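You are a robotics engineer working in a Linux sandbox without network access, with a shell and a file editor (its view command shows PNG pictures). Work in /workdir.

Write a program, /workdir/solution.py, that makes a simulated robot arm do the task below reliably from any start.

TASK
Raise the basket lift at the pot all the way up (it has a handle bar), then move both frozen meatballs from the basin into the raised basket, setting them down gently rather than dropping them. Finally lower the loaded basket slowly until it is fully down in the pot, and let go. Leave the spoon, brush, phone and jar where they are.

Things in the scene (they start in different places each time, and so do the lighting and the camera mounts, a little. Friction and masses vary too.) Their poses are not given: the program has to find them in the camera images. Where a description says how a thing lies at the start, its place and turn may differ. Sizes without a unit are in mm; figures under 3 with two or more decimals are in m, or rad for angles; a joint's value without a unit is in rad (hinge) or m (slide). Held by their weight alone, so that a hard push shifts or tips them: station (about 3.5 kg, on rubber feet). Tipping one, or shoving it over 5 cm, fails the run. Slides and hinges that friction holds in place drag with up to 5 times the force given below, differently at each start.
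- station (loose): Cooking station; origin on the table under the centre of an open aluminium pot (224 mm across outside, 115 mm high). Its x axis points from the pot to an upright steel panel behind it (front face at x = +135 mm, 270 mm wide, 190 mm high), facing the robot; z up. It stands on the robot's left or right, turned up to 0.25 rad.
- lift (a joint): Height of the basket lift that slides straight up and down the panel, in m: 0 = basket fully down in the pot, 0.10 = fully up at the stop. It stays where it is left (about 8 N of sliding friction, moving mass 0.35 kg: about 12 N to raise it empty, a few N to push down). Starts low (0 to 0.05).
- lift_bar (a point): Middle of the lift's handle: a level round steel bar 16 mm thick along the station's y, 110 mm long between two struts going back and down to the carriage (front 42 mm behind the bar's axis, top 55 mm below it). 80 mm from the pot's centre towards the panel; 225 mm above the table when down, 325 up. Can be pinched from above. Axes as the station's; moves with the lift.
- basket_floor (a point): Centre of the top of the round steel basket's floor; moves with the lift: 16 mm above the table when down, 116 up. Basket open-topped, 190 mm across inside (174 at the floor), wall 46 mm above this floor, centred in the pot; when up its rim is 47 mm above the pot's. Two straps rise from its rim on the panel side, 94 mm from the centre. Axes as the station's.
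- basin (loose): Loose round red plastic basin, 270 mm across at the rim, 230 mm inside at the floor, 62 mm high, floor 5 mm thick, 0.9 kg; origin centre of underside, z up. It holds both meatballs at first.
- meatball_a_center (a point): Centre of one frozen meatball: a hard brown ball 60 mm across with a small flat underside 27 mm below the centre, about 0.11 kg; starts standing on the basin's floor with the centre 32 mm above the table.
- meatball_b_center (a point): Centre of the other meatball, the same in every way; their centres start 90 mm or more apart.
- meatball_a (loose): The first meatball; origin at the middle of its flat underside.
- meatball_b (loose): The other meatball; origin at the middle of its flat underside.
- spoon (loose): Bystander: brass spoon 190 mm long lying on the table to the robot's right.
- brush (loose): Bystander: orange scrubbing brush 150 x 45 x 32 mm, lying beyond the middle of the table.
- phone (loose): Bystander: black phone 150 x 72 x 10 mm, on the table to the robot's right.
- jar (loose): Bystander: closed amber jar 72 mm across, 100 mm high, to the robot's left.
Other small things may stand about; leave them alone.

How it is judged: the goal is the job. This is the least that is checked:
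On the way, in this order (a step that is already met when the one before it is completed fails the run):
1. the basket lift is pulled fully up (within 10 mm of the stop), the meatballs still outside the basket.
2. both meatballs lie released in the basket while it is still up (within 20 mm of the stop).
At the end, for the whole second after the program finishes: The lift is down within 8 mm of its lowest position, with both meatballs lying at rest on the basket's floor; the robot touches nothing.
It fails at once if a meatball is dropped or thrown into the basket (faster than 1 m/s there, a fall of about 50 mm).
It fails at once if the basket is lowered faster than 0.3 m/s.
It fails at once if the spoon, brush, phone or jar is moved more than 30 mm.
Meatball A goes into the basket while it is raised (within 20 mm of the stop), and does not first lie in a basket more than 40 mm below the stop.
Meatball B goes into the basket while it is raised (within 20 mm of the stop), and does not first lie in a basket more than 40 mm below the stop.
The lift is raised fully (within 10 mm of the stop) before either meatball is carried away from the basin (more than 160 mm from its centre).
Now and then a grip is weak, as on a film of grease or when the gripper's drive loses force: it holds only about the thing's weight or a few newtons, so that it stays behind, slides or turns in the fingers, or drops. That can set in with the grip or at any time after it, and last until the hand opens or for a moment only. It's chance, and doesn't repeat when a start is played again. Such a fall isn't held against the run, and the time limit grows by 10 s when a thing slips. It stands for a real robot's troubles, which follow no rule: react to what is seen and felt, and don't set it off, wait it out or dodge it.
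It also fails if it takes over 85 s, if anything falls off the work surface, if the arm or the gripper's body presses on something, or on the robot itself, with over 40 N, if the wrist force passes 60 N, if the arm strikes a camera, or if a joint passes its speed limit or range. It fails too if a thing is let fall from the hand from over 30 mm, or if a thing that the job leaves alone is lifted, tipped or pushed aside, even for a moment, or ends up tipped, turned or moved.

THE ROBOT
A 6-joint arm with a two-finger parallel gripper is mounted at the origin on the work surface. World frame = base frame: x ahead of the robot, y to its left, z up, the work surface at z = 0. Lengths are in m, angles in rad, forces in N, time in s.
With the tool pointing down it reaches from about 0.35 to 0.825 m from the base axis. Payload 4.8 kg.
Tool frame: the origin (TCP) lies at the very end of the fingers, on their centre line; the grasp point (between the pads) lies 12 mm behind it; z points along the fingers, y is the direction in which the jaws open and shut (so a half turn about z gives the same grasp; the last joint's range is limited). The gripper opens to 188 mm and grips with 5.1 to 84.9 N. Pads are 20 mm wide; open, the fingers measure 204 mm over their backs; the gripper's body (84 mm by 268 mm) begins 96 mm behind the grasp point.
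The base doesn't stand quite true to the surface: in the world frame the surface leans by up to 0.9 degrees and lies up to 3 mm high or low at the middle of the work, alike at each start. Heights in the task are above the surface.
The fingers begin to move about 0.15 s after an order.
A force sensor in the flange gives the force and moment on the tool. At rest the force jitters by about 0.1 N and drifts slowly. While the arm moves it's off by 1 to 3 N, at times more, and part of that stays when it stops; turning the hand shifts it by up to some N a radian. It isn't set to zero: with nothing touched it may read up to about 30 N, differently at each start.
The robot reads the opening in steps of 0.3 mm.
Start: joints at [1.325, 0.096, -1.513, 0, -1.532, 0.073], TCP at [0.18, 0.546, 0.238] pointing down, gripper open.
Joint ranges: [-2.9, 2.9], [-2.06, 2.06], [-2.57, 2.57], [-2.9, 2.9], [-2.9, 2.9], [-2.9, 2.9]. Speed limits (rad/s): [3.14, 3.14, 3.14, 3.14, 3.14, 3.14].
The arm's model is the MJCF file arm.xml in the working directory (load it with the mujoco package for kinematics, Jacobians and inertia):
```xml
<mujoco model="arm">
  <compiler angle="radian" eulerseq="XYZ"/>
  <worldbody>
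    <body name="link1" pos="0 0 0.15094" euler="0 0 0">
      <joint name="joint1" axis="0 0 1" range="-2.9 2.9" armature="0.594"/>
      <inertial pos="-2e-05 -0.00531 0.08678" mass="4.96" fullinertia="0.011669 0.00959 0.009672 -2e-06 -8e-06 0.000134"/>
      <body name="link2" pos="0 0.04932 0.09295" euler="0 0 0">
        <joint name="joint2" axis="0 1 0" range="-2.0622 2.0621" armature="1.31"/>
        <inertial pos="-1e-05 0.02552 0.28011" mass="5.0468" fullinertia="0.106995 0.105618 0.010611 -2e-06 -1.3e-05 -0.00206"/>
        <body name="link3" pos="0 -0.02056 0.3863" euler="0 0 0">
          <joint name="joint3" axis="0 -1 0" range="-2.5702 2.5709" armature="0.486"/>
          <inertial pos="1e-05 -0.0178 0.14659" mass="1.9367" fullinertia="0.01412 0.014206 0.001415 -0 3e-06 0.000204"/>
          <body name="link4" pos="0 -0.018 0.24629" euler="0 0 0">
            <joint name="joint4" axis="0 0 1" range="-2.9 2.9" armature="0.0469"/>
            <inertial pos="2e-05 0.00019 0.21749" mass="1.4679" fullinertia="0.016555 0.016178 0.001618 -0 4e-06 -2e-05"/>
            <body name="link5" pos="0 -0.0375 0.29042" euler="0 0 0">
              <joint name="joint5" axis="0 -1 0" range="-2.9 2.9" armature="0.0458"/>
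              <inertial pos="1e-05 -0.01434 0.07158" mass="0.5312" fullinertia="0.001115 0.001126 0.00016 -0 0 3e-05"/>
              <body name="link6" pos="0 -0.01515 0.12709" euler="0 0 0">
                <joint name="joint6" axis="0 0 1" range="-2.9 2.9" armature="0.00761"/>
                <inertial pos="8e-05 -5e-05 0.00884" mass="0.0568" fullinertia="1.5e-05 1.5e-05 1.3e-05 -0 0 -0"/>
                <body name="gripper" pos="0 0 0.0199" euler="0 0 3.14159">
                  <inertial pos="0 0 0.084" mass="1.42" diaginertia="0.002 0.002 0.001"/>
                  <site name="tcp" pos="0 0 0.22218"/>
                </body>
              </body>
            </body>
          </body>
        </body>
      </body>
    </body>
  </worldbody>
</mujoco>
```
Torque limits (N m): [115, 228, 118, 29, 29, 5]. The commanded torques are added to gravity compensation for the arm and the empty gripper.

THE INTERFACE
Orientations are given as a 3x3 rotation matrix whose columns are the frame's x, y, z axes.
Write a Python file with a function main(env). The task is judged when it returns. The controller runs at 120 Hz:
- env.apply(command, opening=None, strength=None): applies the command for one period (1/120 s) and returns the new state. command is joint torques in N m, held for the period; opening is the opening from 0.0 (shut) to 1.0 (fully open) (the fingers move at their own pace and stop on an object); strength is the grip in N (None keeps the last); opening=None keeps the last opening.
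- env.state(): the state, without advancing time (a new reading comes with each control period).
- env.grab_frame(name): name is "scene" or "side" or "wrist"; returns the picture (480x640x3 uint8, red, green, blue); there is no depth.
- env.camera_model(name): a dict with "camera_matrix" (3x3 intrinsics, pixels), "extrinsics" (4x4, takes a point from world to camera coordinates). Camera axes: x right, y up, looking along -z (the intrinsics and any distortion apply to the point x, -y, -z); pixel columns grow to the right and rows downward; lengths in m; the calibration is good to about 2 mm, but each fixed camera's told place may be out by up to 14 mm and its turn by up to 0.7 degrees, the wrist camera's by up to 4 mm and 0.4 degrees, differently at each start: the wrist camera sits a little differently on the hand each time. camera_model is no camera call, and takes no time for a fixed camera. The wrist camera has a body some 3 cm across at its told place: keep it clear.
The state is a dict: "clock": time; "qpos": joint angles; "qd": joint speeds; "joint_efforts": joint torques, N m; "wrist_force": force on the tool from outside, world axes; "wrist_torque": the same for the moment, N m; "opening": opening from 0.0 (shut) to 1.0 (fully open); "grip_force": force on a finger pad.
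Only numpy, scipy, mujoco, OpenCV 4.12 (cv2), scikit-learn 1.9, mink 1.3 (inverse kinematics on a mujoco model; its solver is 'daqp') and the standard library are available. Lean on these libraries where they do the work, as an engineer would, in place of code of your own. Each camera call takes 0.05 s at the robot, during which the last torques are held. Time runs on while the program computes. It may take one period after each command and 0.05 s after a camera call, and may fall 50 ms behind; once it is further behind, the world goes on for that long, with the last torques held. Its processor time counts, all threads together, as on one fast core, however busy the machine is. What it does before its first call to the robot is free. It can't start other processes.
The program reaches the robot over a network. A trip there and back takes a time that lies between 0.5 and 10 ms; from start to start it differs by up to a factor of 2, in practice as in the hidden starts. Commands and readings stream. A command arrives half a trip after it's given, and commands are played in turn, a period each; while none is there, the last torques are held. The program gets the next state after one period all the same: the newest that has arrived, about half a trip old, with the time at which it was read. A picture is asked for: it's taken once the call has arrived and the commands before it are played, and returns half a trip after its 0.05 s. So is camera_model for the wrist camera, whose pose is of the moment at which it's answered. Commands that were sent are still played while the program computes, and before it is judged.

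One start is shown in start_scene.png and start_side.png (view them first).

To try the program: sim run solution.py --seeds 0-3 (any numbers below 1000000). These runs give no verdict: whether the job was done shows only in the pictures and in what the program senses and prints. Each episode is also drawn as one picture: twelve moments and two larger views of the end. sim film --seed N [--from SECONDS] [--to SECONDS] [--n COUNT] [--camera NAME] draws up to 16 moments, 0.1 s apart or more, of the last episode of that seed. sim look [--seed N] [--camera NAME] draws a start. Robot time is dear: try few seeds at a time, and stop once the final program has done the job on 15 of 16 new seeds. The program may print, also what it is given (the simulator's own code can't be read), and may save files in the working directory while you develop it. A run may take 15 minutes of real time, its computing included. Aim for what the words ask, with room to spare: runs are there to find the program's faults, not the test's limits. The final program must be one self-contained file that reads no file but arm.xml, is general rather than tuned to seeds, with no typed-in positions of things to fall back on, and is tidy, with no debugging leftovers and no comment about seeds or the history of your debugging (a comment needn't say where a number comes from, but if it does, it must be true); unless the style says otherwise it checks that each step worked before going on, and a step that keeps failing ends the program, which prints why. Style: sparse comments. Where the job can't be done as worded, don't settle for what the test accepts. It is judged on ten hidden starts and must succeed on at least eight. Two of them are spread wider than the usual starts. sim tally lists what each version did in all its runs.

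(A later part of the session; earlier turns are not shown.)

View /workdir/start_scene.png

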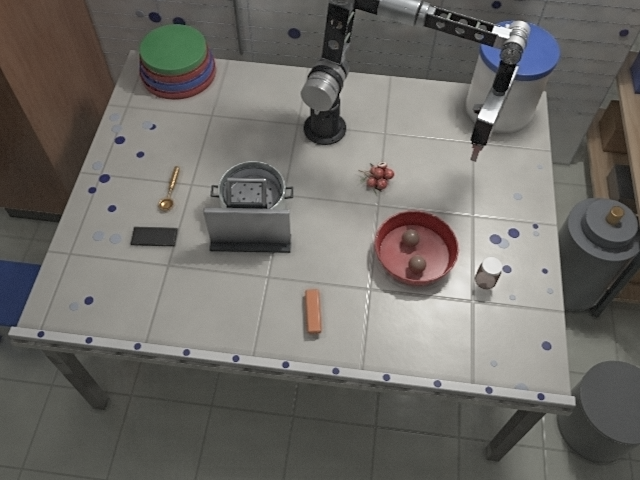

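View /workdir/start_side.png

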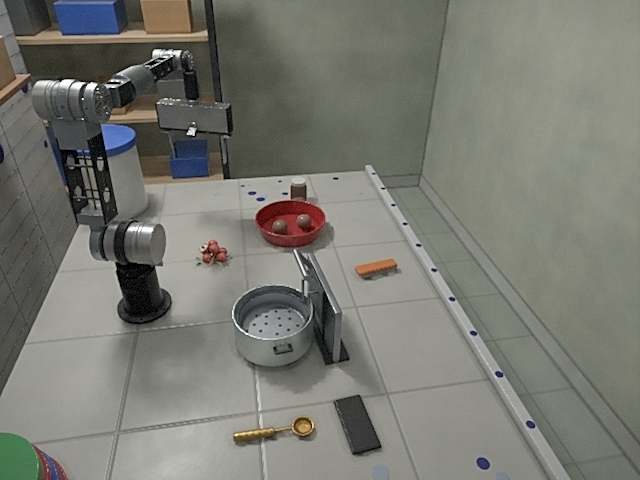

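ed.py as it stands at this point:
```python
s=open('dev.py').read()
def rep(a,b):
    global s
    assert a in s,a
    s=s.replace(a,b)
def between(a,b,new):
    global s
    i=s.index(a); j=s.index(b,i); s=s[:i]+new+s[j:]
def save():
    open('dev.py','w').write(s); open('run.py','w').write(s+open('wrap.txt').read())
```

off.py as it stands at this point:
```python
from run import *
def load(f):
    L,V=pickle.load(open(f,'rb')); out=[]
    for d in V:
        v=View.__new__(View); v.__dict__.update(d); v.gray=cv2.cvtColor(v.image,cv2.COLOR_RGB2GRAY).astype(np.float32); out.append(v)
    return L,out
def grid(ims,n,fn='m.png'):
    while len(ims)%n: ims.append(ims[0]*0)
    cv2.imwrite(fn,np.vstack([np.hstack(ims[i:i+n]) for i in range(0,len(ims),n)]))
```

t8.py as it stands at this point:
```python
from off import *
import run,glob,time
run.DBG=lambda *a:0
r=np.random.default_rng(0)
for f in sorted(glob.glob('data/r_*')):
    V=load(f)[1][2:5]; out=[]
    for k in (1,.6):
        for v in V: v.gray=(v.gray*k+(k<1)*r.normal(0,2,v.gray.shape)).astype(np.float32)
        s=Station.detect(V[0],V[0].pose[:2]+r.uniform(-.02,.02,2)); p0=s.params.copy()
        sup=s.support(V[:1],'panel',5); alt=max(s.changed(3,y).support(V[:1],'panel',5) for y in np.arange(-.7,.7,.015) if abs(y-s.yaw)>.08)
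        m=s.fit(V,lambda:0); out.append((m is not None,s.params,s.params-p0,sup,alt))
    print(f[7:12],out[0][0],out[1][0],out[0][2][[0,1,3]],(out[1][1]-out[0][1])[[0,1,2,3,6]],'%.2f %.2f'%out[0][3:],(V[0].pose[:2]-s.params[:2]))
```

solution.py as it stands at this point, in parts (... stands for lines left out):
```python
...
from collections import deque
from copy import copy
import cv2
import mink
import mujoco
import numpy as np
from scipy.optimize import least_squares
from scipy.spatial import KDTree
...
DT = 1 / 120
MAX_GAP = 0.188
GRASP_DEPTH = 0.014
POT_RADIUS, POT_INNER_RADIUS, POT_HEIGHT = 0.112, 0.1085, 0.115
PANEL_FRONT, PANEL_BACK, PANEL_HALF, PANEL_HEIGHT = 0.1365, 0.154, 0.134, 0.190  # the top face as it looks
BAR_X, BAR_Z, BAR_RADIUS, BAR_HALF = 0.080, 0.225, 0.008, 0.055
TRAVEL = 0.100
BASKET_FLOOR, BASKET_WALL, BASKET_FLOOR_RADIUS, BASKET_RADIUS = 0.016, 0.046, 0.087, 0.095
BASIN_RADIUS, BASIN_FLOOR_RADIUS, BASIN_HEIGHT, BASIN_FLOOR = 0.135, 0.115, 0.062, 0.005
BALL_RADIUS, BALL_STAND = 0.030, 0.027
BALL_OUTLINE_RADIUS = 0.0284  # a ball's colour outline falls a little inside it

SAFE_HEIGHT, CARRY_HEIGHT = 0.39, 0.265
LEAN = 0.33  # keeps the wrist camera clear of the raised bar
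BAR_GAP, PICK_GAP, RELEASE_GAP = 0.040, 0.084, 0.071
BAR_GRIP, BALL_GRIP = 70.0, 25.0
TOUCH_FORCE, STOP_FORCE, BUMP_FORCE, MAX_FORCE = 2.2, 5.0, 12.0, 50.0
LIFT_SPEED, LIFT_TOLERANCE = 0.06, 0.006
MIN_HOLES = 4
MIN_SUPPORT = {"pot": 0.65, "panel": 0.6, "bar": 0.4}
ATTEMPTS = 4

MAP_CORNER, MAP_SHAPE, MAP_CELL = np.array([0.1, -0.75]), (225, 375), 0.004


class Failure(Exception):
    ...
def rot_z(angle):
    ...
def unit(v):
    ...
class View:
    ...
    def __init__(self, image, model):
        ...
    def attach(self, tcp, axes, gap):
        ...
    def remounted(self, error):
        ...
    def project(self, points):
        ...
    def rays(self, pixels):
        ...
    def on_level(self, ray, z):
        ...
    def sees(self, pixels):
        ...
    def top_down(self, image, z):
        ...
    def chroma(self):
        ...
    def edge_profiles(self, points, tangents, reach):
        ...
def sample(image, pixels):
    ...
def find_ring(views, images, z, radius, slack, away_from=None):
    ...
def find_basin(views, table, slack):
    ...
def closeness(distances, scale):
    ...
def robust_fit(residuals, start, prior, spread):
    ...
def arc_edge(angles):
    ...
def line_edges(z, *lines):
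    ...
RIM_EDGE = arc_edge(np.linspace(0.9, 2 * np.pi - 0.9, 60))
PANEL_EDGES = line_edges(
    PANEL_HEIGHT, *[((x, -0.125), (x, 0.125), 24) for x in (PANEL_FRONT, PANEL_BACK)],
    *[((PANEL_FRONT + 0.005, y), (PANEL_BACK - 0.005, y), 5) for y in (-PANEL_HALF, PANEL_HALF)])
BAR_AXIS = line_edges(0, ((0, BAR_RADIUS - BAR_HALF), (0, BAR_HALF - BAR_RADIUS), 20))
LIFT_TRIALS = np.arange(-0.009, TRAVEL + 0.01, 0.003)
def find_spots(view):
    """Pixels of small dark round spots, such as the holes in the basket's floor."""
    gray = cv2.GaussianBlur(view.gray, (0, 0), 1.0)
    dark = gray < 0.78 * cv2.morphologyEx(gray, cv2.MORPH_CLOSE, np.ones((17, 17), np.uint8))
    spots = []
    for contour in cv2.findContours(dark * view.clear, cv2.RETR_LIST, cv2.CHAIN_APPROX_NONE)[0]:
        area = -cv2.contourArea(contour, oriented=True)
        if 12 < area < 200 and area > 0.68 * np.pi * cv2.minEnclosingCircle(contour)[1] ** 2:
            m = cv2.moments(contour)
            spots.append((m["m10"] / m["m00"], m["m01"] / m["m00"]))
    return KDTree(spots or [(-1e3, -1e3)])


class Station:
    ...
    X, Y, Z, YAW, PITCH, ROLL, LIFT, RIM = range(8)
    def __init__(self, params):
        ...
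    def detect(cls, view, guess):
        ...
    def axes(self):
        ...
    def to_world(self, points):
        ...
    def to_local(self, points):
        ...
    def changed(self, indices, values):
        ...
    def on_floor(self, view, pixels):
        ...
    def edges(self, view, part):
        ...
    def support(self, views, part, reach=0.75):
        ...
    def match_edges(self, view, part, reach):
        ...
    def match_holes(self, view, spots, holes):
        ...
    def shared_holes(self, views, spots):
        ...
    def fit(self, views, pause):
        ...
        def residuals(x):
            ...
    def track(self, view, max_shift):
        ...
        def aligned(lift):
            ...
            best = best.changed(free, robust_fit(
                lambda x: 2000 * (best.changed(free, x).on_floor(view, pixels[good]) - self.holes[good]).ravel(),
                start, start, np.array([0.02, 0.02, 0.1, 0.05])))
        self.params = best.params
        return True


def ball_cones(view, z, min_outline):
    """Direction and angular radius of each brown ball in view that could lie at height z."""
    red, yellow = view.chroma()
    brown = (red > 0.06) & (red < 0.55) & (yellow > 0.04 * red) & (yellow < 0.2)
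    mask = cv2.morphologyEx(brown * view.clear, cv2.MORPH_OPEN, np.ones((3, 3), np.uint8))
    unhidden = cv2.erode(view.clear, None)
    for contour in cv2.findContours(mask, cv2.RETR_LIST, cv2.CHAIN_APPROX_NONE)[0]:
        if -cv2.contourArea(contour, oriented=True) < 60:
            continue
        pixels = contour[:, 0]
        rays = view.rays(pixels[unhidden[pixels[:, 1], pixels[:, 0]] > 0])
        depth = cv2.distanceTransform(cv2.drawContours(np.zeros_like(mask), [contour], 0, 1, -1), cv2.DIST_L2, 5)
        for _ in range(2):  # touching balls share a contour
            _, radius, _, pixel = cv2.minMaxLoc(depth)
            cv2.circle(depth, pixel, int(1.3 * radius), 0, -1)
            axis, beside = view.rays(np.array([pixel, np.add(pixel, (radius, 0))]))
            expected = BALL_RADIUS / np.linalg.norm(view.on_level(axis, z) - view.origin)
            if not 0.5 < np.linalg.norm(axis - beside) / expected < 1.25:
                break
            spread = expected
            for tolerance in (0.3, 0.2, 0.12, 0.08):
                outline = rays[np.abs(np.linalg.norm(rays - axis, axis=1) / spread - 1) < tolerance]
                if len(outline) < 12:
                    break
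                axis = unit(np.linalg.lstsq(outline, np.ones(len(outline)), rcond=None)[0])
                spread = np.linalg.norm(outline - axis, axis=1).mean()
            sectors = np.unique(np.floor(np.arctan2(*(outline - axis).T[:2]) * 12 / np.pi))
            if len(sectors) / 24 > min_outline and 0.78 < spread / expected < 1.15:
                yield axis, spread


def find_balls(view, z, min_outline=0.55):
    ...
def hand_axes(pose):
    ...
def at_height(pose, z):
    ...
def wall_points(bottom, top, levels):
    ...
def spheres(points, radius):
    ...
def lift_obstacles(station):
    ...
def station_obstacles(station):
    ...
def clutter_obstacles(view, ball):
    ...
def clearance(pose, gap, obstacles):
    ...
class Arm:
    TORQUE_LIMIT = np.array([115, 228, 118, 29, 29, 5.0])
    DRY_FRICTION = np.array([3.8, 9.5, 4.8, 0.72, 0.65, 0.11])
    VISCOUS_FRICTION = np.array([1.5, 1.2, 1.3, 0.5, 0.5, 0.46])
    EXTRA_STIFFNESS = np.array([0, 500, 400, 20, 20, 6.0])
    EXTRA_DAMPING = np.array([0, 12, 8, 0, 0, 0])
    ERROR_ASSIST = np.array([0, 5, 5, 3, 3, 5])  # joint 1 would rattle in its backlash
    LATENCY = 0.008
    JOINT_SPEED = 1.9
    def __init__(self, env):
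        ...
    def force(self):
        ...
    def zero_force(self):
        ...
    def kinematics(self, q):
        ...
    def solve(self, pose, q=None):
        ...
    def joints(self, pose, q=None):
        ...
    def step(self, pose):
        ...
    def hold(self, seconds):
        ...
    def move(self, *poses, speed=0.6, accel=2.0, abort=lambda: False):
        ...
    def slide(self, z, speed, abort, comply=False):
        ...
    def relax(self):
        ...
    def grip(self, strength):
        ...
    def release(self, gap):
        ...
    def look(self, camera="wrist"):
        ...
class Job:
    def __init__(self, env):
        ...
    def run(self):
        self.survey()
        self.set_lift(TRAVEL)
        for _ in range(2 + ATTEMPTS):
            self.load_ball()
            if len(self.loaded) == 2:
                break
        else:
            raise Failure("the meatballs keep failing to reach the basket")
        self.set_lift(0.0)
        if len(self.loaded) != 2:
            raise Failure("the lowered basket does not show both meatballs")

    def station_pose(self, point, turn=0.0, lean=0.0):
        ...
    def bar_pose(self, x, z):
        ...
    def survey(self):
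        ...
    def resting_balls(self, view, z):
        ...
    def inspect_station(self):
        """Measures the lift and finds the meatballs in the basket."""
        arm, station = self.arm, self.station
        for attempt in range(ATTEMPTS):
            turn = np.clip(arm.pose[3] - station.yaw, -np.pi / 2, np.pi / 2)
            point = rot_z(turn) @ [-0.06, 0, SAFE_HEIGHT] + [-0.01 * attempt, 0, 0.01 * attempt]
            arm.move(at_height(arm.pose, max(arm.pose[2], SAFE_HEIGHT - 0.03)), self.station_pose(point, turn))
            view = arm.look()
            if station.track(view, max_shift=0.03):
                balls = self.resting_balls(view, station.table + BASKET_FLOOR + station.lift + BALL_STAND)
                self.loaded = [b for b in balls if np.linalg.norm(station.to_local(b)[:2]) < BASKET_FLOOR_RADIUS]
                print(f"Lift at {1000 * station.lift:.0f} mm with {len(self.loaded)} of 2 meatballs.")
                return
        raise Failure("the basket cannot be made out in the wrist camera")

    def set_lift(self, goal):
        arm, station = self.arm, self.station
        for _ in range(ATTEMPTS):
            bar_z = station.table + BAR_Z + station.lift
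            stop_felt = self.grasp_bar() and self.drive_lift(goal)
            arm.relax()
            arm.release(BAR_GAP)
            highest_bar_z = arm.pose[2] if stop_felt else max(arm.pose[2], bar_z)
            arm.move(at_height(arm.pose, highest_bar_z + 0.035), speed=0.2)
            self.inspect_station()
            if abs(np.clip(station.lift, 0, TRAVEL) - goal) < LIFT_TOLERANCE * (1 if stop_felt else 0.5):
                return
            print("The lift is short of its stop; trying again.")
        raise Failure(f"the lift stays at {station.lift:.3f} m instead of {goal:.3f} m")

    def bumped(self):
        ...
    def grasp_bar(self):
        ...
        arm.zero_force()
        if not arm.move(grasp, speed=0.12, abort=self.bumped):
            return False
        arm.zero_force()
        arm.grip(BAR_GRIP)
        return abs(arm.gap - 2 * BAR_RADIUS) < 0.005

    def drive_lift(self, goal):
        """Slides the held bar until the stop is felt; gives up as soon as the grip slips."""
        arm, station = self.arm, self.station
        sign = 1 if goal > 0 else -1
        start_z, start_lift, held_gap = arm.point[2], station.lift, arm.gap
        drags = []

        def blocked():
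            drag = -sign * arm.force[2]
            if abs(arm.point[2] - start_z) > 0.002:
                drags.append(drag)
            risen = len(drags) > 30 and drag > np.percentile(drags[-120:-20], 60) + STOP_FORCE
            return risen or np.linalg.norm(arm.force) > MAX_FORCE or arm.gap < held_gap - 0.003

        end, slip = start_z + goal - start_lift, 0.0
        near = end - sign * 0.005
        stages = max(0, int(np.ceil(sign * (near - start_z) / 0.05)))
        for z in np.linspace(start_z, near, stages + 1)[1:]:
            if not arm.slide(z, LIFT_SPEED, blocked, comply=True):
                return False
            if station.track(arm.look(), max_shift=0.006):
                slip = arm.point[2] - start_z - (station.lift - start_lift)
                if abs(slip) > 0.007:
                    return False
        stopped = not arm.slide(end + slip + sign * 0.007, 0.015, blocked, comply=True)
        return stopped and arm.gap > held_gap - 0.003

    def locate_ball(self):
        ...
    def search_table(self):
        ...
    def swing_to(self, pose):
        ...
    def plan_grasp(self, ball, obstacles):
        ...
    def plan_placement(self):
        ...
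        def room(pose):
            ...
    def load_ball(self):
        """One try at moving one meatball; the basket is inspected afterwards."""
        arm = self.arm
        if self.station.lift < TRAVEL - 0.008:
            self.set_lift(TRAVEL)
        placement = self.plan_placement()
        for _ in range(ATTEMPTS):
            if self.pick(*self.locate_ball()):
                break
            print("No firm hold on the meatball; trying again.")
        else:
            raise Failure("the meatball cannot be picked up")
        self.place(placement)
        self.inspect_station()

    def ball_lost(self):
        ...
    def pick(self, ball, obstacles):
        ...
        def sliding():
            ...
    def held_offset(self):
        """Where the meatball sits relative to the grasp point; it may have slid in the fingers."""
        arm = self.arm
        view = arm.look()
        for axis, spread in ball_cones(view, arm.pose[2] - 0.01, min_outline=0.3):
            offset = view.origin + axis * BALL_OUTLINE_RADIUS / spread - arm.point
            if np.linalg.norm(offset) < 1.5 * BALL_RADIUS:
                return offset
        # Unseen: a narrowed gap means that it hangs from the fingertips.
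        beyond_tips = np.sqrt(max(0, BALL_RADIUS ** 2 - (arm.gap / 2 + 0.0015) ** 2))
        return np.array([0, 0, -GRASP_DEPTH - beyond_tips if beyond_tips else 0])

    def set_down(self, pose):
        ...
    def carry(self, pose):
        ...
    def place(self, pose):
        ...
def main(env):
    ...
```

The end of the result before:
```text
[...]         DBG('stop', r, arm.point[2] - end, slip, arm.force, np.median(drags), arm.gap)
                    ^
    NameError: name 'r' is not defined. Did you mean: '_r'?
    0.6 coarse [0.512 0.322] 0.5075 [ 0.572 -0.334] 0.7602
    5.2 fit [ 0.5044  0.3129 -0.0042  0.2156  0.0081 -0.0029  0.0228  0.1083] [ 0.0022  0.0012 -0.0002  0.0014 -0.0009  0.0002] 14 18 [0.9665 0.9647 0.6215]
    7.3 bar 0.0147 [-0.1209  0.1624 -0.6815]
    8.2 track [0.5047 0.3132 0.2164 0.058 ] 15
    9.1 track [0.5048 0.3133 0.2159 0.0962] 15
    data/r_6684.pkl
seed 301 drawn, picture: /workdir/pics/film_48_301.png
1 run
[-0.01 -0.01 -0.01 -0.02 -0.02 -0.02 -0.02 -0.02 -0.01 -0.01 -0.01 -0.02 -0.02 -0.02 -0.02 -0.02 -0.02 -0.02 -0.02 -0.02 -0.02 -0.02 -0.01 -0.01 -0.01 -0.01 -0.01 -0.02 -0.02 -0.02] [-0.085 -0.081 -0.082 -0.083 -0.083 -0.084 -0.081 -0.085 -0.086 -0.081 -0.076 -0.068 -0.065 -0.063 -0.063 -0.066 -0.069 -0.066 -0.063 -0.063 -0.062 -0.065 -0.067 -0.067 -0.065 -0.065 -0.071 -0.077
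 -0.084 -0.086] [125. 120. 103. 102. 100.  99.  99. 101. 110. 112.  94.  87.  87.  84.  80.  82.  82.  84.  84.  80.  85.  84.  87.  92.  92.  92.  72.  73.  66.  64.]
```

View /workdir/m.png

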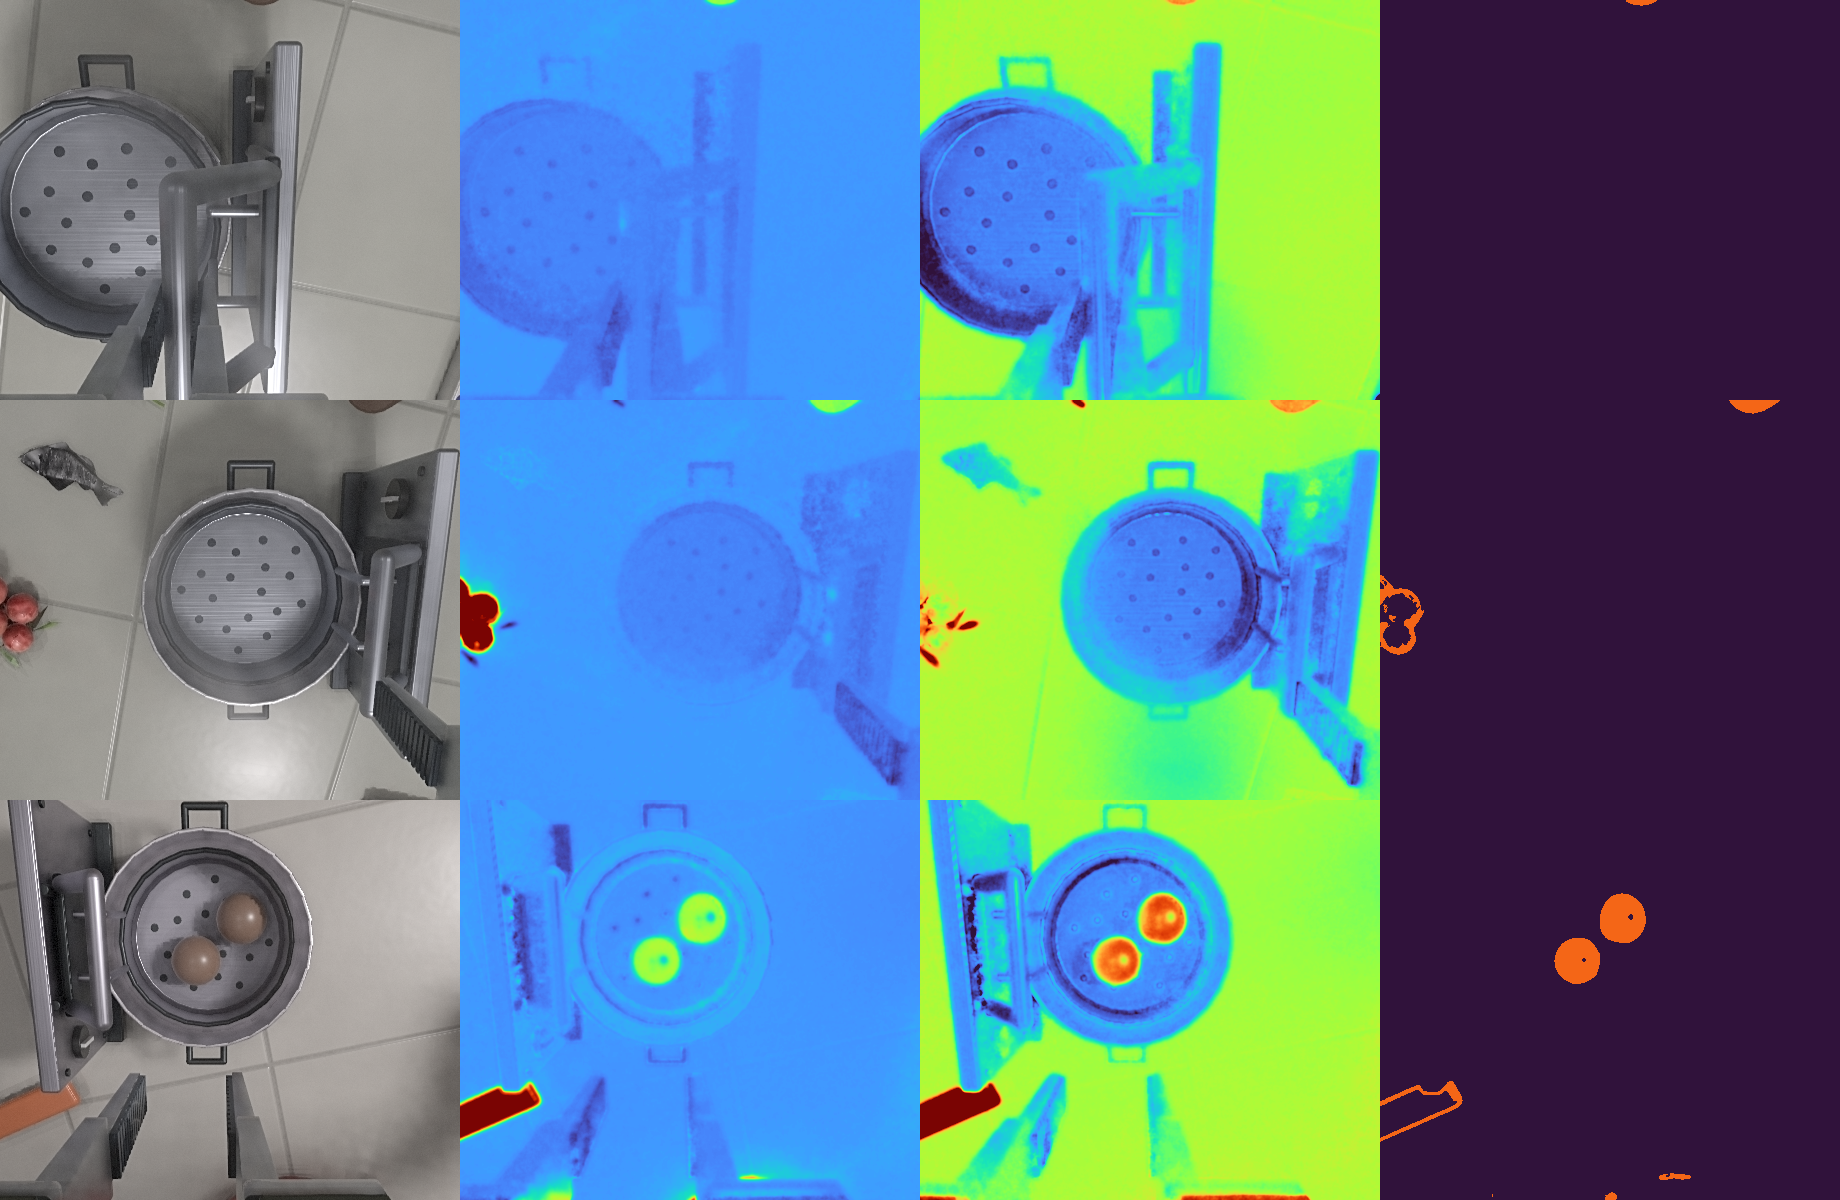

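```bash
cd /workdir; python - <<'E'
from ed import *
rep("DBG('stop', r,","DBG('stop', stopped,"); rep("DBG('touch', r,","DBG('touch',"); save()
E
python -c "
from off import *
v=load('data/r_6684.pkl')[1][2]; ims=[]
F=cv2.imread('pics/part_1_301.png')
for im in (cv2.imread('p.png')[675:1125,:600],F[450:675,:300],F[450:675,300:600]):
    v.image=cv2.resize(im,(640,480))[...,::-1].copy(); v.gray=cv2.cvtColor(v.image,cv2.COLOR_RGB2GRAY)
    r,y=v.chroma(); m=(r > 0.06) & (r < 0.55) & (y > 0.04 * r) & (y < 0.2)
    C=lambda a:cv2.applyColorMap(np.clip(a,0,255).astype(np.uint8),cv2.COLORMAP_TURBO)
    if not ims: print(r[197,255:345:3].round(2),y[197,255:345:3].round(3))
    if len(ims)==4: print(r[265,270:360:3].round(2),y[265,270:360:3].round(3))
    ims+=[i[:400,100:560] for i in (v.image[...,::-1],C(r*500+50),C(y*1000+128),C(m*200))]
grid(ims,4)
"
```

View /workdir/m.png

```text
[-0.01 -0.    0.    0.01  0.03  0.06  0.09  0.11  0.11  0.12  0.12  0.12  0.12  0.12  0.12  0.12  0.11  0.11  0.12  0.13  0.13  0.13  0.12  0.09  0.04  0.01  0.   -0.   -0.   -0.01] [-0.081 -0.076 -0.077 -0.076 -0.065 -0.038 -0.017 -0.005  0.006  0.016  0.016  0.01   0.013  0.014  0.016  0.014  0.008  0.012  0.017  0.019  0.021  0.025  0.018 -0.003 -0.045 -0.073 -0.078 -0.078
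 -0.077 -0.081]
[0.69 0.67 0.65 0.64 0.68 0.61 0.49 0.43 0.39 0.34 0.32 0.3  0.29 0.27 0.25 0.22 0.21 0.24 0.26 0.27 0.28 0.3  0.34 0.41 0.48 0.52 0.53 0.52 0.52 0.51] [-0.045 -0.043 -0.043 -0.039 -0.022  0.004  0.02   0.03   0.044  0.044  0.039  0.04   0.035  0.039  0.035  0.025  0.022  0.031  0.039  0.039  0.041  0.035  0.03   0.001 -0.014 -0.029 -0.036 -0.035
 -0.035 -0.033]
```

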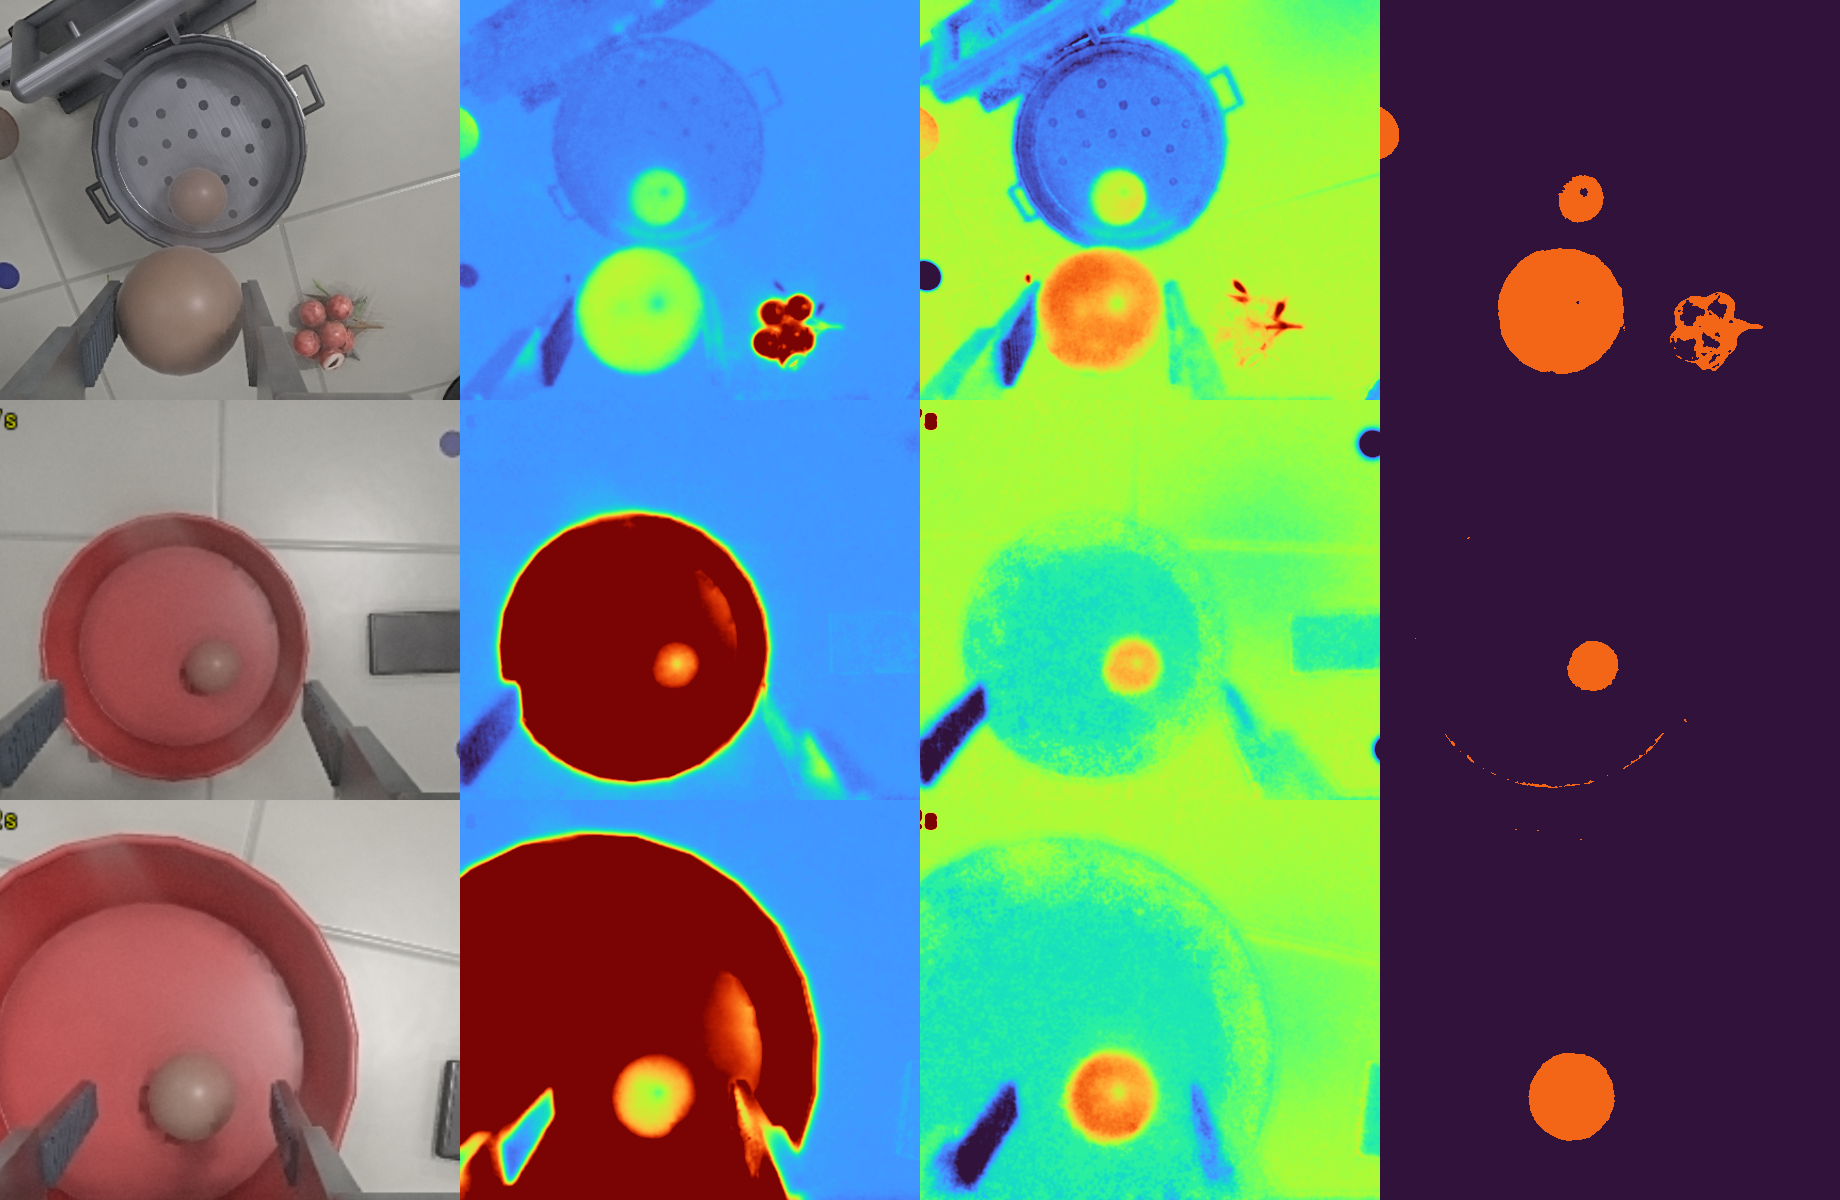

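```bash
cd /workdir; cp solution.py old.py; python - <<'E'
from ed import *
between("def ball_cones","        pixels = contour[:, 0]",'''def brown_contours(view):
    """Outlines of brown patches, first by strict limits, then by looser ones that allow for haze."""
    red, yellow = view.chroma()
    for haze in (0.0, 0.015, 0.035):
        brown = (red > 0.06 - 0.4 * haze) & (red < 0.55 + 2 * haze) & (yellow > 0.04 * red - haze) & (yellow < 0.2)
        mask = cv2.morphologyEx(brown * view.clear, cv2.MORPH_OPEN, np.ones((3, 3), np.uint8))
        for contour in cv2.findContours(mask, cv2.RETR_LIST, cv2.CHAIN_APPROX_NONE)[0]:
            if -cv2.contourArea(contour, oriented=True) > 60:
                yield contour


def ball_cones(view, z, min_outline):
    """Direction and angular radius of brown balls in view that could lie at height z."""
    unhidden = cv2.erode(view.clear, None)
    for contour in brown_contours(view):
''')
rep("np.zeros_like(mask)","np.zeros_like(unhidden)")
save()
E
grep -v '^ *DBG(' dev.py > solution.py; cat > t9.py <<'E'
from off import load,grid
import old,solution as S,glob,cv2,numpy as np,copy,time,collections
C=collections.Counter(); T=[]; E=[]
for f in sorted(glob.glob('data/r_*')):
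    L,V=load(f)
    if len(V)<12 or '77702' in f: continue
    s=S.Station.detect(V[2],V[2].pose[:2]); s.fit(V[2:5],lambda:0); bas=S.find_basin(V[:2],0,.024)[0]
    for v in V[5:]:
        if v.cam!='wrist': continue
        gap=L[np.searchsorted(L[:,0],v.t)-1,24]
        if np.linalg.norm(v.pose[:2]-bas)<.12: kind,z,c,r='basin',.03,bas,.125
        elif .05<gap<.062: kind='held'
        elif v.pose[2]>.37 and s.track(v,.03): kind,z,c,r='basket',s.table+.043+s.lift,s.params[:2],.087
        else: continue
        if kind!='held': N=lambda M,w:[b for b in M.find_balls(w,z) if np.linalg.norm(b[:2]-c)<r]; ref=N(old,v)
        h=[]
        for k in (0,.25,.4,.5):
            w=copy.copy(v); im=(v.image/255.)**2.2; w.image=(((1-k)*im+k*cv2.GaussianBlur(im,(0,0),30))**(1/2.2)*255).astype(np.uint8); w.gray=cv2.cvtColor(w.image,cv2.COLOR_RGB2GRAY).astype(np.float32)
            if kind=='held':
                o=[(w.origin+a*.0284/sp-v.pose[:3])[2] for a,sp in S.ball_cones(w,v.pose[2]-.01,.3)]; h.append([round(1e3*x) for x in o if abs(x)<.045]); continue
            t=time.time(); n=N(S,w); T.append(time.time()-t)
            C[kind,k,'new',len(n)-len(ref)]+=1; C[kind,k,'old',len(N(old,w))-len(ref)]+=1
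            if kind=='basket': C['track',k,'',copy.copy(s).track(w,.03)]+=1
            if len(n)==len(ref): E+=[min(np.linalg.norm(a-b) for b in ref) for a in n]
        if h: print(h)
for k in sorted(C): print(k,C[k])
print(np.mean(T),max(T),max(E))
v.image=cv2.resize(cv2.imread('p.png')[675:1125,:600],(640,480))[...,::-1].copy(); v.gray=cv2.cvtColor(v.image,cv2.COLOR_RGB2GRAY)
print('301:',old.find_balls(v,.143),S.find_balls(v,.143))
E
OMP_NUM_THREADS=1 python t9.py
```

```text
[[3, 6, 8], [3, 7, 9], [2, 6, 10], [0, 6, 10]]
[[2, 4, 5], [0, -35, 2, -22, 4, -27], [-4, -16, -15, 0, -16, -15, 3, -8, -9], [-7, -14, -9, -2, -7, -12, 1, 2, -6]]
[[1, 4, 7], [-2, 3, 8], [-5, 1, 9], [-9, 1, 10]]
[[1, 3, 6], [-2, 1, 6], [-7, -1, 6], [-13, -2, 6]]
[[-1, 1, 3], [-1, 1, 3], [-2, 1, 4], [-3, 0, 4]]
[[6, 7, 8], [5, 6, 7], [4, 5, 6], [3, 4, 6]]
[[0, 1, 3], [-2, 0, 2], [-5, -3, 0], [-9, -6, -2]]
[[3, 4, 5], [0, 2, 3], [-4, -2, 1], [-8, -6, -2]]
[[1, 2, 7], [0, 3, 9], [-2, 4, 11], [-4, 4, 12]]
[[1, 2, 3], [-1, 1, 3], [-3, 0, 2], [-6, -2, 2]]
[[1, 3, 6], [2, 5, 8], [1, 5, 8], [-1, 4, 8]]
[[3, 4, 6], [2, 4, 5], [0, 2, 4], [-1, 0, 3]]
[[3, 3, 4], [-2, 0, 2], [-7, -4, -1], [-11, -7, -2]]
[[2, 2, 3], [-3, -1, 1], [-10, -7, -3], [-18, -13, -7]]
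[[4, 4, 5], [3, 4, 5], [2, 3, 5], [2, 3, 5]]
[[3, 5, 6], [4, 5, 8], [4, 6, 9], [5, 7, 10]]
[[-1, 0, 1], [-1, 0, 2], [-2, 0, 2], [-2, 0, 3]]
[[5, 6, 7], [6, 7, 9], [6, 8, 10], [6, 9, 11, -42]]
('basin', 0, 'new', 0) 57
('basin', 0, 'old', 0) 57
('basin', 0.25, 'new', 0) 57
('basin', 0.25, 'old', 0) 57
('basin', 0.4, 'new', 0) 57
('basin', 0.4, 'old', 0) 57
('basin', 0.5, 'new', 0) 57
('basin', 0.5, 'old', 0) 57
('basket', 0, 'new', 0) 73
('basket', 0, 'old', 0) 73
('basket', 0.25, 'new', 0) 73
('basket', 0.25, 'old', 0) 73
('basket', 0.4, 'new', 0) 73
('basket', 0.4, 'old', -1) 5
('basket', 0.4, 'old', 0) 68
('basket', 0.5, 'new', 0) 73
('basket', 0.5, 'old', -2) 2
('basket', 0.5, 'old', -1) 11
('basket', 0.5, 'old', 0) 60
('track', 0, '', True) 73
('track', 0.25, '', True) 73
('track', 0.4, '', True) 73
('track', 0.5, '', False) 16
('track', 0.5, '', True) 57
0.013333790577374972 0.022304773330688477 0.005866031579019517
301: [array([ 0.6476, -0.2339,  0.143 ])] [array([ 0.6476, -0.2339,  0.143 ]), array([ 0.4606, -0.1281,  0.143 ])]
```

```bash
cd /workdir; python - <<'E'
from ed import *
between("        for axis, spread in ball_cones(view, arm.pose[2]","        # Unseen",'''        offsets = [view.origin + axis * BALL_OUTLINE_RADIUS / spread - arm.point
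                   for axis, spread in ball_cones(view, arm.pose[2] - 0.01, min_outline=0.3)]
        offsets = [offset for offset in offsets if np.linalg.norm(offset) < 1.3 * BALL_RADIUS]
        if offsets:
            return np.median(offsets, axis=0)
''')
rep("= 0.0284 ","= 0.0288 "); rep("gray < 0.78 *","gray < 0.84 *")
save()
E
grep -v '^ *DBG(' dev.py > solution.py; OMP_NUM_THREADS=1 python t9.py | grep -e track -e new; python t8.py | cut -c1-100 | awk '{print $2,$3}' | sort | uniq -c; python - <<'E'
from off import load
import old,solution as S,glob,numpy as np
d=[];miss=[0,0]
for f in sorted(glob.glob('data/r_*')):
    L,V=load(f)
    if len(V)<12 or '77702' in f: continue
    ss=[M.Station.detect(V[2],V[2].pose[:2]) for M in (old,S)]
    for s in ss: s.fit(V[2:5],lambda:0)
    for v in V[5:]:
        if v.cam=='wrist' and abs(v.pose[4])<.01 and np.linalg.norm(v.pose[:2]-s.params[:2])<.1:
            ok=[s.track(v,.006) for s in ss]; miss=np.add(miss,np.logical_not(ok))
            if all(ok): d.append(ss[0].lift-ss[1].lift)
print(len(d),miss,np.abs(d).max())
E
```

```text
('basin', 0, 'new', 0) 57
('basin', 0.25, 'new', 0) 57
('basin', 0.4, 'new', 0) 57
('basin', 0.5, 'new', 0) 57
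('basket', 0, 'new', 0) 73
('basket', 0.25, 'new', 0) 73
('basket', 0.4, 'new', 0) 73
('basket', 0.5, 'new', 0) 73
('track', 0, '', True) 73
('track', 0.25, '', True) 73
('track', 0.4, '', True) 73
('track', 0.5, '', True) 73
     24 True True
115 [0 0] 0.0013307596167758647
```

```bash
cd /workdir; sim run solution.py --seeds 301 | grep -v drawn; sim run solution.py --seeds 400-404 | grep -v drawn
```

```text
seed 301: ran (50.52 s, 0.18 s of it while the program computed)
  peaks (forces smoothed over 0.04 s; joint_speed as a share of its limit): {'wrist_N': 23.67, 'joint_speed': 0.61}
  printed:
    Lift at 101 mm with 0 of 2 meatballs.
    Lift at 101 mm with 1 of 2 meatballs.
    Lift at 101 mm with 2 of 2 meatballs.
    Lift at 2 mm with 2 of 2 meatballs.
    Done: both meatballs are in the lowered basket.
1 run
seed 400: ran (48.4 s, 0.16 s of it while the program computed)
  peaks (forces smoothed over 0.04 s; joint_speed as a share of its limit): {'wrist_N': 23.74, 'joint_speed': 0.63}
  printed:
    Lift at 100 mm with 0 of 2 meatballs.
    Lift at 100 mm with 1 of 2 meatballs.
    Lift at 100 mm with 2 of 2 meatballs.
    Lift at 0 mm with 2 of 2 meatballs.
    Done: both meatballs are in the lowered basket.
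seed 401: ran (49.23 s, 0.21 s of it while the program computed)
  peaks (forces smoothed over 0.04 s; joint_speed as a share of its limit): {'wrist_N': 23.3, 'joint_speed': 0.63}
  printed:
    Lift at 102 mm with 0 of 2 meatballs.
    Lift at 102 mm with 1 of 2 meatballs.
    Lift at 102 mm with 2 of 2 meatballs.
    Lift at 2 mm with 2 of 2 meatballs.
    Done: both meatballs are in the lowered basket.
seed 402: ran (50.22 s, 0.21 s of it while the program computed)
  peaks (forces smoothed over 0.04 s; joint_speed as a share of its limit): {'wrist_N': 23.88, 'joint_speed': 0.63}
  printed:
    Lift at 101 mm with 0 of 2 meatballs.
    Lift at 101 mm with 1 of 2 meatballs.
    Lift at 102 mm with 2 of 2 meatballs.
    Lift at 2 mm with 2 of 2 meatballs.
    Done: both meatballs are in the lowered basket.
seed 403: ran (47.14 s, 0.23 s of it while the program computed)
  peaks (forces smoothed over 0.04 s; joint_speed as a share of its limit): {'wrist_N': 24.11, 'joint_speed': 0.63}
  printed:
    Lift at 101 mm with 0 of 2 meatballs.
    Lift at 101 mm with 1 of 2 meatballs.
    Lift at 101 mm with 2 of 2 meatballs.
    Lift at -0 mm with 2 of 2 meatballs.
    Done: both meatballs are in the lowered basket.
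seed 404: ran (48.96 s, 0.17 s of it while the program computed)
  peaks (forces smoothed over 0.04 s; joint_speed as a share of its limit): {'wrist_N': 23.68, 'joint_speed': 0.63}
  printed:
    Lift at 101 mm with 0 of 2 meatballs.
    Lift at 102 mm with 1 of 2 meatballs.
    Lift at 102 mm with 2 of 2 meatballs.
    Lift at 2 mm with 2 of 2 meatballs.
    Done: both meatballs are in the lowered basket.
5 run
```

```bash
cd /workdir; sim run solution.py --seeds 405-410 | grep -v drawn
```

```text
seed 405: ran (56.95 s, 0.23 s of it while the program computed)
  peaks (forces smoothed over 0.04 s; joint_speed as a share of its limit): {'wrist_N': 22.13, 'joint_speed': 0.63}
  printed:
    Lift at 104 mm with 0 of 2 meatballs.
    Lift at 104 mm with 1 of 2 meatballs.
    No firm hold on the meatball; trying again.
    Lift at 104 mm with 2 of 2 meatballs.
    Lift at 6 mm with 2 of 2 meatballs.
    Done: both meatballs are in the lowered basket.
seed 406: ran (49.9 s, 0.23 s of it while the program computed)
  peaks (forces smoothed over 0.04 s; joint_speed as a share of its limit): {'wrist_N': 23.8, 'joint_speed': 0.6}
  printed:
    Lift at 101 mm with 0 of 2 meatballs.
    Lift at 101 mm with 1 of 2 meatballs.
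    Lift at 101 mm with 2 of 2 meatballs.
    Lift at 1 mm with 2 of 2 meatballs.
    Done: both meatballs are in the lowered basket.
seed 407: ran (48.8 s, 0.17 s of it while the program computed)
  peaks (forces smoothed over 0.04 s; joint_speed as a share of its limit): {'wrist_N': 23.41, 'joint_speed': 0.63}
  printed:
    Lift at 104 mm with 0 of 2 meatballs.
    Lift at 104 mm with 1 of 2 meatballs.
    Lift at 104 mm with 2 of 2 meatballs.
    Lift at 4 mm with 2 of 2 meatballs.
    Done: both meatballs are in the lowered basket.
seed 408: ran (51.46 s, 0.24 s of it while the program computed)
  peaks (forces smoothed over 0.04 s; joint_speed as a share of its limit): {'wrist_N': 24.39, 'joint_speed': 0.63}
  printed:
    Lift at 101 mm with 0 of 2 meatballs.
    Lift at 101 mm with 1 of 2 meatballs.
    Lift at 101 mm with 2 of 2 meatballs.
    Lift at 1 mm with 2 of 2 meatballs.
    Done: both meatballs are in the lowered basket.
seed 409: ran (48.66 s, 0.16 s of it while the program computed)
  peaks (forces smoothed over 0.04 s; joint_speed as a share of its limit): {'wrist_N': 24.03, 'joint_speed': 0.6}
  printed:
    Lift at 102 mm with 0 of 2 meatballs.
    Lift at 101 mm with 1 of 2 meatballs.
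    Lift at 101 mm with 2 of 2 meatballs.
    Lift at 2 mm with 2 of 2 meatballs.
    Done: both meatballs are in the lowered basket.
seed 410: ran (47.73 s, 0.17 s of it while the program computed)
  peaks (forces smoothed over 0.04 s; joint_speed as a share of its limit): {'wrist_N': 19.79, 'joint_speed': 0.6}
  printed:
    Lift at 102 mm with 0 of 2 meatballs.
    Lift at 102 mm with 1 of 2 meatballs.
    Lift at 101 mm with 2 of 2 meatballs.
    Lift at 1 mm with 2 of 2 meatballs.
    Done: both meatballs are in the lowered basket.
6 run
```

```bash
cd /workdir; python - <<'E'
from ed import *
rep('''        self.set_lift(TRAVEL)
        for _ in range(2''','''        self.set_lift(TRAVEL)
        bottom = max(0.0, self.station.lift - TRAVEL)  # a reading beyond the top stop is the camera's bias
        for _ in range(2''')
rep("self.set_lift(0.0)","self.set_lift(bottom)")
rep('''        arm, station = self.arm, self.station
        for _ in range(ATTEMPTS):
            bar_z''','''        arm, station = self.arm, self.station
        sign = 1 if goal > TRAVEL / 2 else -1
        for _ in range(ATTEMPTS):
            bar_z''')
rep("self.drive_lift(goal)","self.drive_lift(goal, sign)"); rep("def drive_lift(self, goal)","def drive_lift(self, goal, sign)")
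rep("        sign = 1 if goal > 0 else -1\n","")
rep("abs(np.clip(station.lift, 0, TRAVEL) - goal) <","sign * (goal - station.lift) <")
rep("0.06, 0.006\n","0.06, 0.005\n")
rep("{1000 * station.lift:.0f}","{round(1000 * station.lift)}")
save()
E
grep -v '^ *DBG(' dev.py > solution.py; awk 'length>120' solution.py; python - <<'E'
import ast,re,collections
s=open('/workdir/solution.py').read(); t=ast.parse(s)
names={n.id for n in ast.walk(t) if isinstance(n,ast.Name) and isinstance(n.ctx,ast.Store)}|{n.name for n in ast.walk(t) if isinstance(n,ast.FunctionDef)}
print([n for n in names if len(re.findall(r'\b%s\b'%n,s))<2])
E
grep -n '#' solution.py; sed -n '/^def brown_contours/,/^def find_balls/p;/def held_offset/,/def carry/p' solution.py
```

```text
['main']
19:PANEL_FRONT, PANEL_BACK, PANEL_HALF, PANEL_HEIGHT = 0.1365, 0.154, 0.134, 0.190  # the top face as it looks
25:BALL_OUTLINE_RADIUS = 0.0288  # a ball's colour outline falls a little inside it
28:LEAN = 0.33  # keeps the wrist camera clear of the raised bar
53:# ---------------------------------------------------------------- vision
268:        # The pot's inner wall is darker than its rim.
360:        for _ in range(2):  # touching balls share a contour
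388:# ---------------------------------------------------------------- clearance
453:# ---------------------------------------------------------------- arm
461:    ERROR_ASSIST = np.array([0, 5, 5, 3, 3, 5])  # joint 1 would rattle in its backlash
555:        # A minimum-jerk leg peaks at 1.875 d/T in speed and 5.8 d/T^2 in acceleration.
626:# ---------------------------------------------------------------- task
637:        bottom = max(0.0, self.station.lift - TRAVEL)  # a reading beyond the top stop is the camera's bias
899:        # Unseen: a narrowed gap means that it hangs from the fingertips.
911:        # The touch must be light: a few newtons push the lift down.
def brown_contours(view):
    """Outlines of brown patches, first by strict limits, then by looser ones that allow for haze."""
    red, yellow = view.chroma()
    for haze in (0.0, 0.015, 0.035):
        brown = (red > 0.06 - 0.4 * haze) & (red < 0.55 + 2 * haze) & (yellow > 0.04 * red - haze) & (yellow < 0.2)
        mask = cv2.morphologyEx(brown * view.clear, cv2.MORPH_OPEN, np.ones((3, 3), np.uint8))
        for contour in cv2.findContours(mask, cv2.RETR_LIST, cv2.CHAIN_APPROX_NONE)[0]:
            if -cv2.contourArea(contour, oriented=True) > 60:
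                yield contour


def ball_cones(view, z, min_outline):
    """Direction and angular radius of brown balls in view that could lie at height z."""
    unhidden = cv2.erode(view.clear, None)
    for contour in brown_contours(view):
        pixels = contour[:, 0]
        rays = view.rays(pixels[unhidden[pixels[:, 1], pixels[:, 0]] > 0])
        depth = cv2.distanceTransform(cv2.drawContours(np.zeros_like(unhidden), [contour], 0, 1, -1), cv2.DIST_L2, 5)
        for _ in range(2):  # touching balls share a contour
            _, radius, _, pixel = cv2.minMaxLoc(depth)
            cv2.circle(depth, pixel, int(1.3 * radius), 0, -1)
            axis, beside = view.rays(np.array([pixel, np.add(pixel, (radius, 0))]))
            expected = BALL_RADIUS / np.linalg.norm(view.on_level(axis, z) - view.origin)
            if not 0.5 < np.linalg.norm(axis - beside) / expected < 1.25:
                break
            spread = expected
            for tolerance in (0.3, 0.2, 0.12, 0.08):
                outline = rays[np.abs(np.linalg.norm(rays - axis, axis=1) / spread - 1) < tolerance]
                if len(outline) < 12:
                    break
                axis = unit(np.linalg.lstsq(outline, np.ones(len(outline)), rcond=None)[0])
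                spread = np.linalg.norm(outline - axis, axis=1).mean()
            sectors = np.unique(np.floor(np.arctan2(*(outline - axis).T[:2]) * 12 / np.pi))
            if len(sectors) / 24 > min_outline and 0.78 < spread / expected < 1.15:
                yield axis, spread


def find_balls(view, z, min_outline=0.55):
    def held_offset(self):
        """Where the meatball sits relative to the grasp point; it may have slid in the fingers."""
        arm = self.arm
        view = arm.look()
        offsets = [view.origin + axis * BALL_OUTLINE_RADIUS / spread - arm.point
                   for axis, spread in ball_cones(view, arm.pose[2] - 0.01, min_outline=0.3)]
        offsets = [offset for offset in offsets if np.linalg.norm(offset) < 1.3 * BALL_RADIUS]
        if offsets:
            return np.median(offsets, axis=0)
        # Unseen: a narrowed gap means that it hangs from the fingertips.
        beyond_tips = np.sqrt(max(0, BALL_RADIUS ** 2 - (arm.gap / 2 + 0.0015) ** 2))
        return np.array([0, 0, -GRASP_DEPTH - beyond_tips if beyond_tips else 0])

    def set_down(self, pose):
        """Lowers the meatball onto the basket's floor; False if something is in the way."""
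        arm = self.arm
        arm.zero_force()
        if not arm.move(at_height(pose, arm.pose[2] - 0.005), at_height(pose, pose[2] + 0.014), speed=0.07,
                        accel=0.3, abort=lambda: arm.force[2] > 2.5 * TOUCH_FORCE or self.ball_lost()):
            return False
        arm.zero_force()
        # The touch must be light: a few newtons push the lift down.
        arm.slide(pose[2] - 0.007, 0.018, lambda: arm.force[2] > TOUCH_FORCE or self.ball_lost())
        return True

    def carry(self, pose):
```

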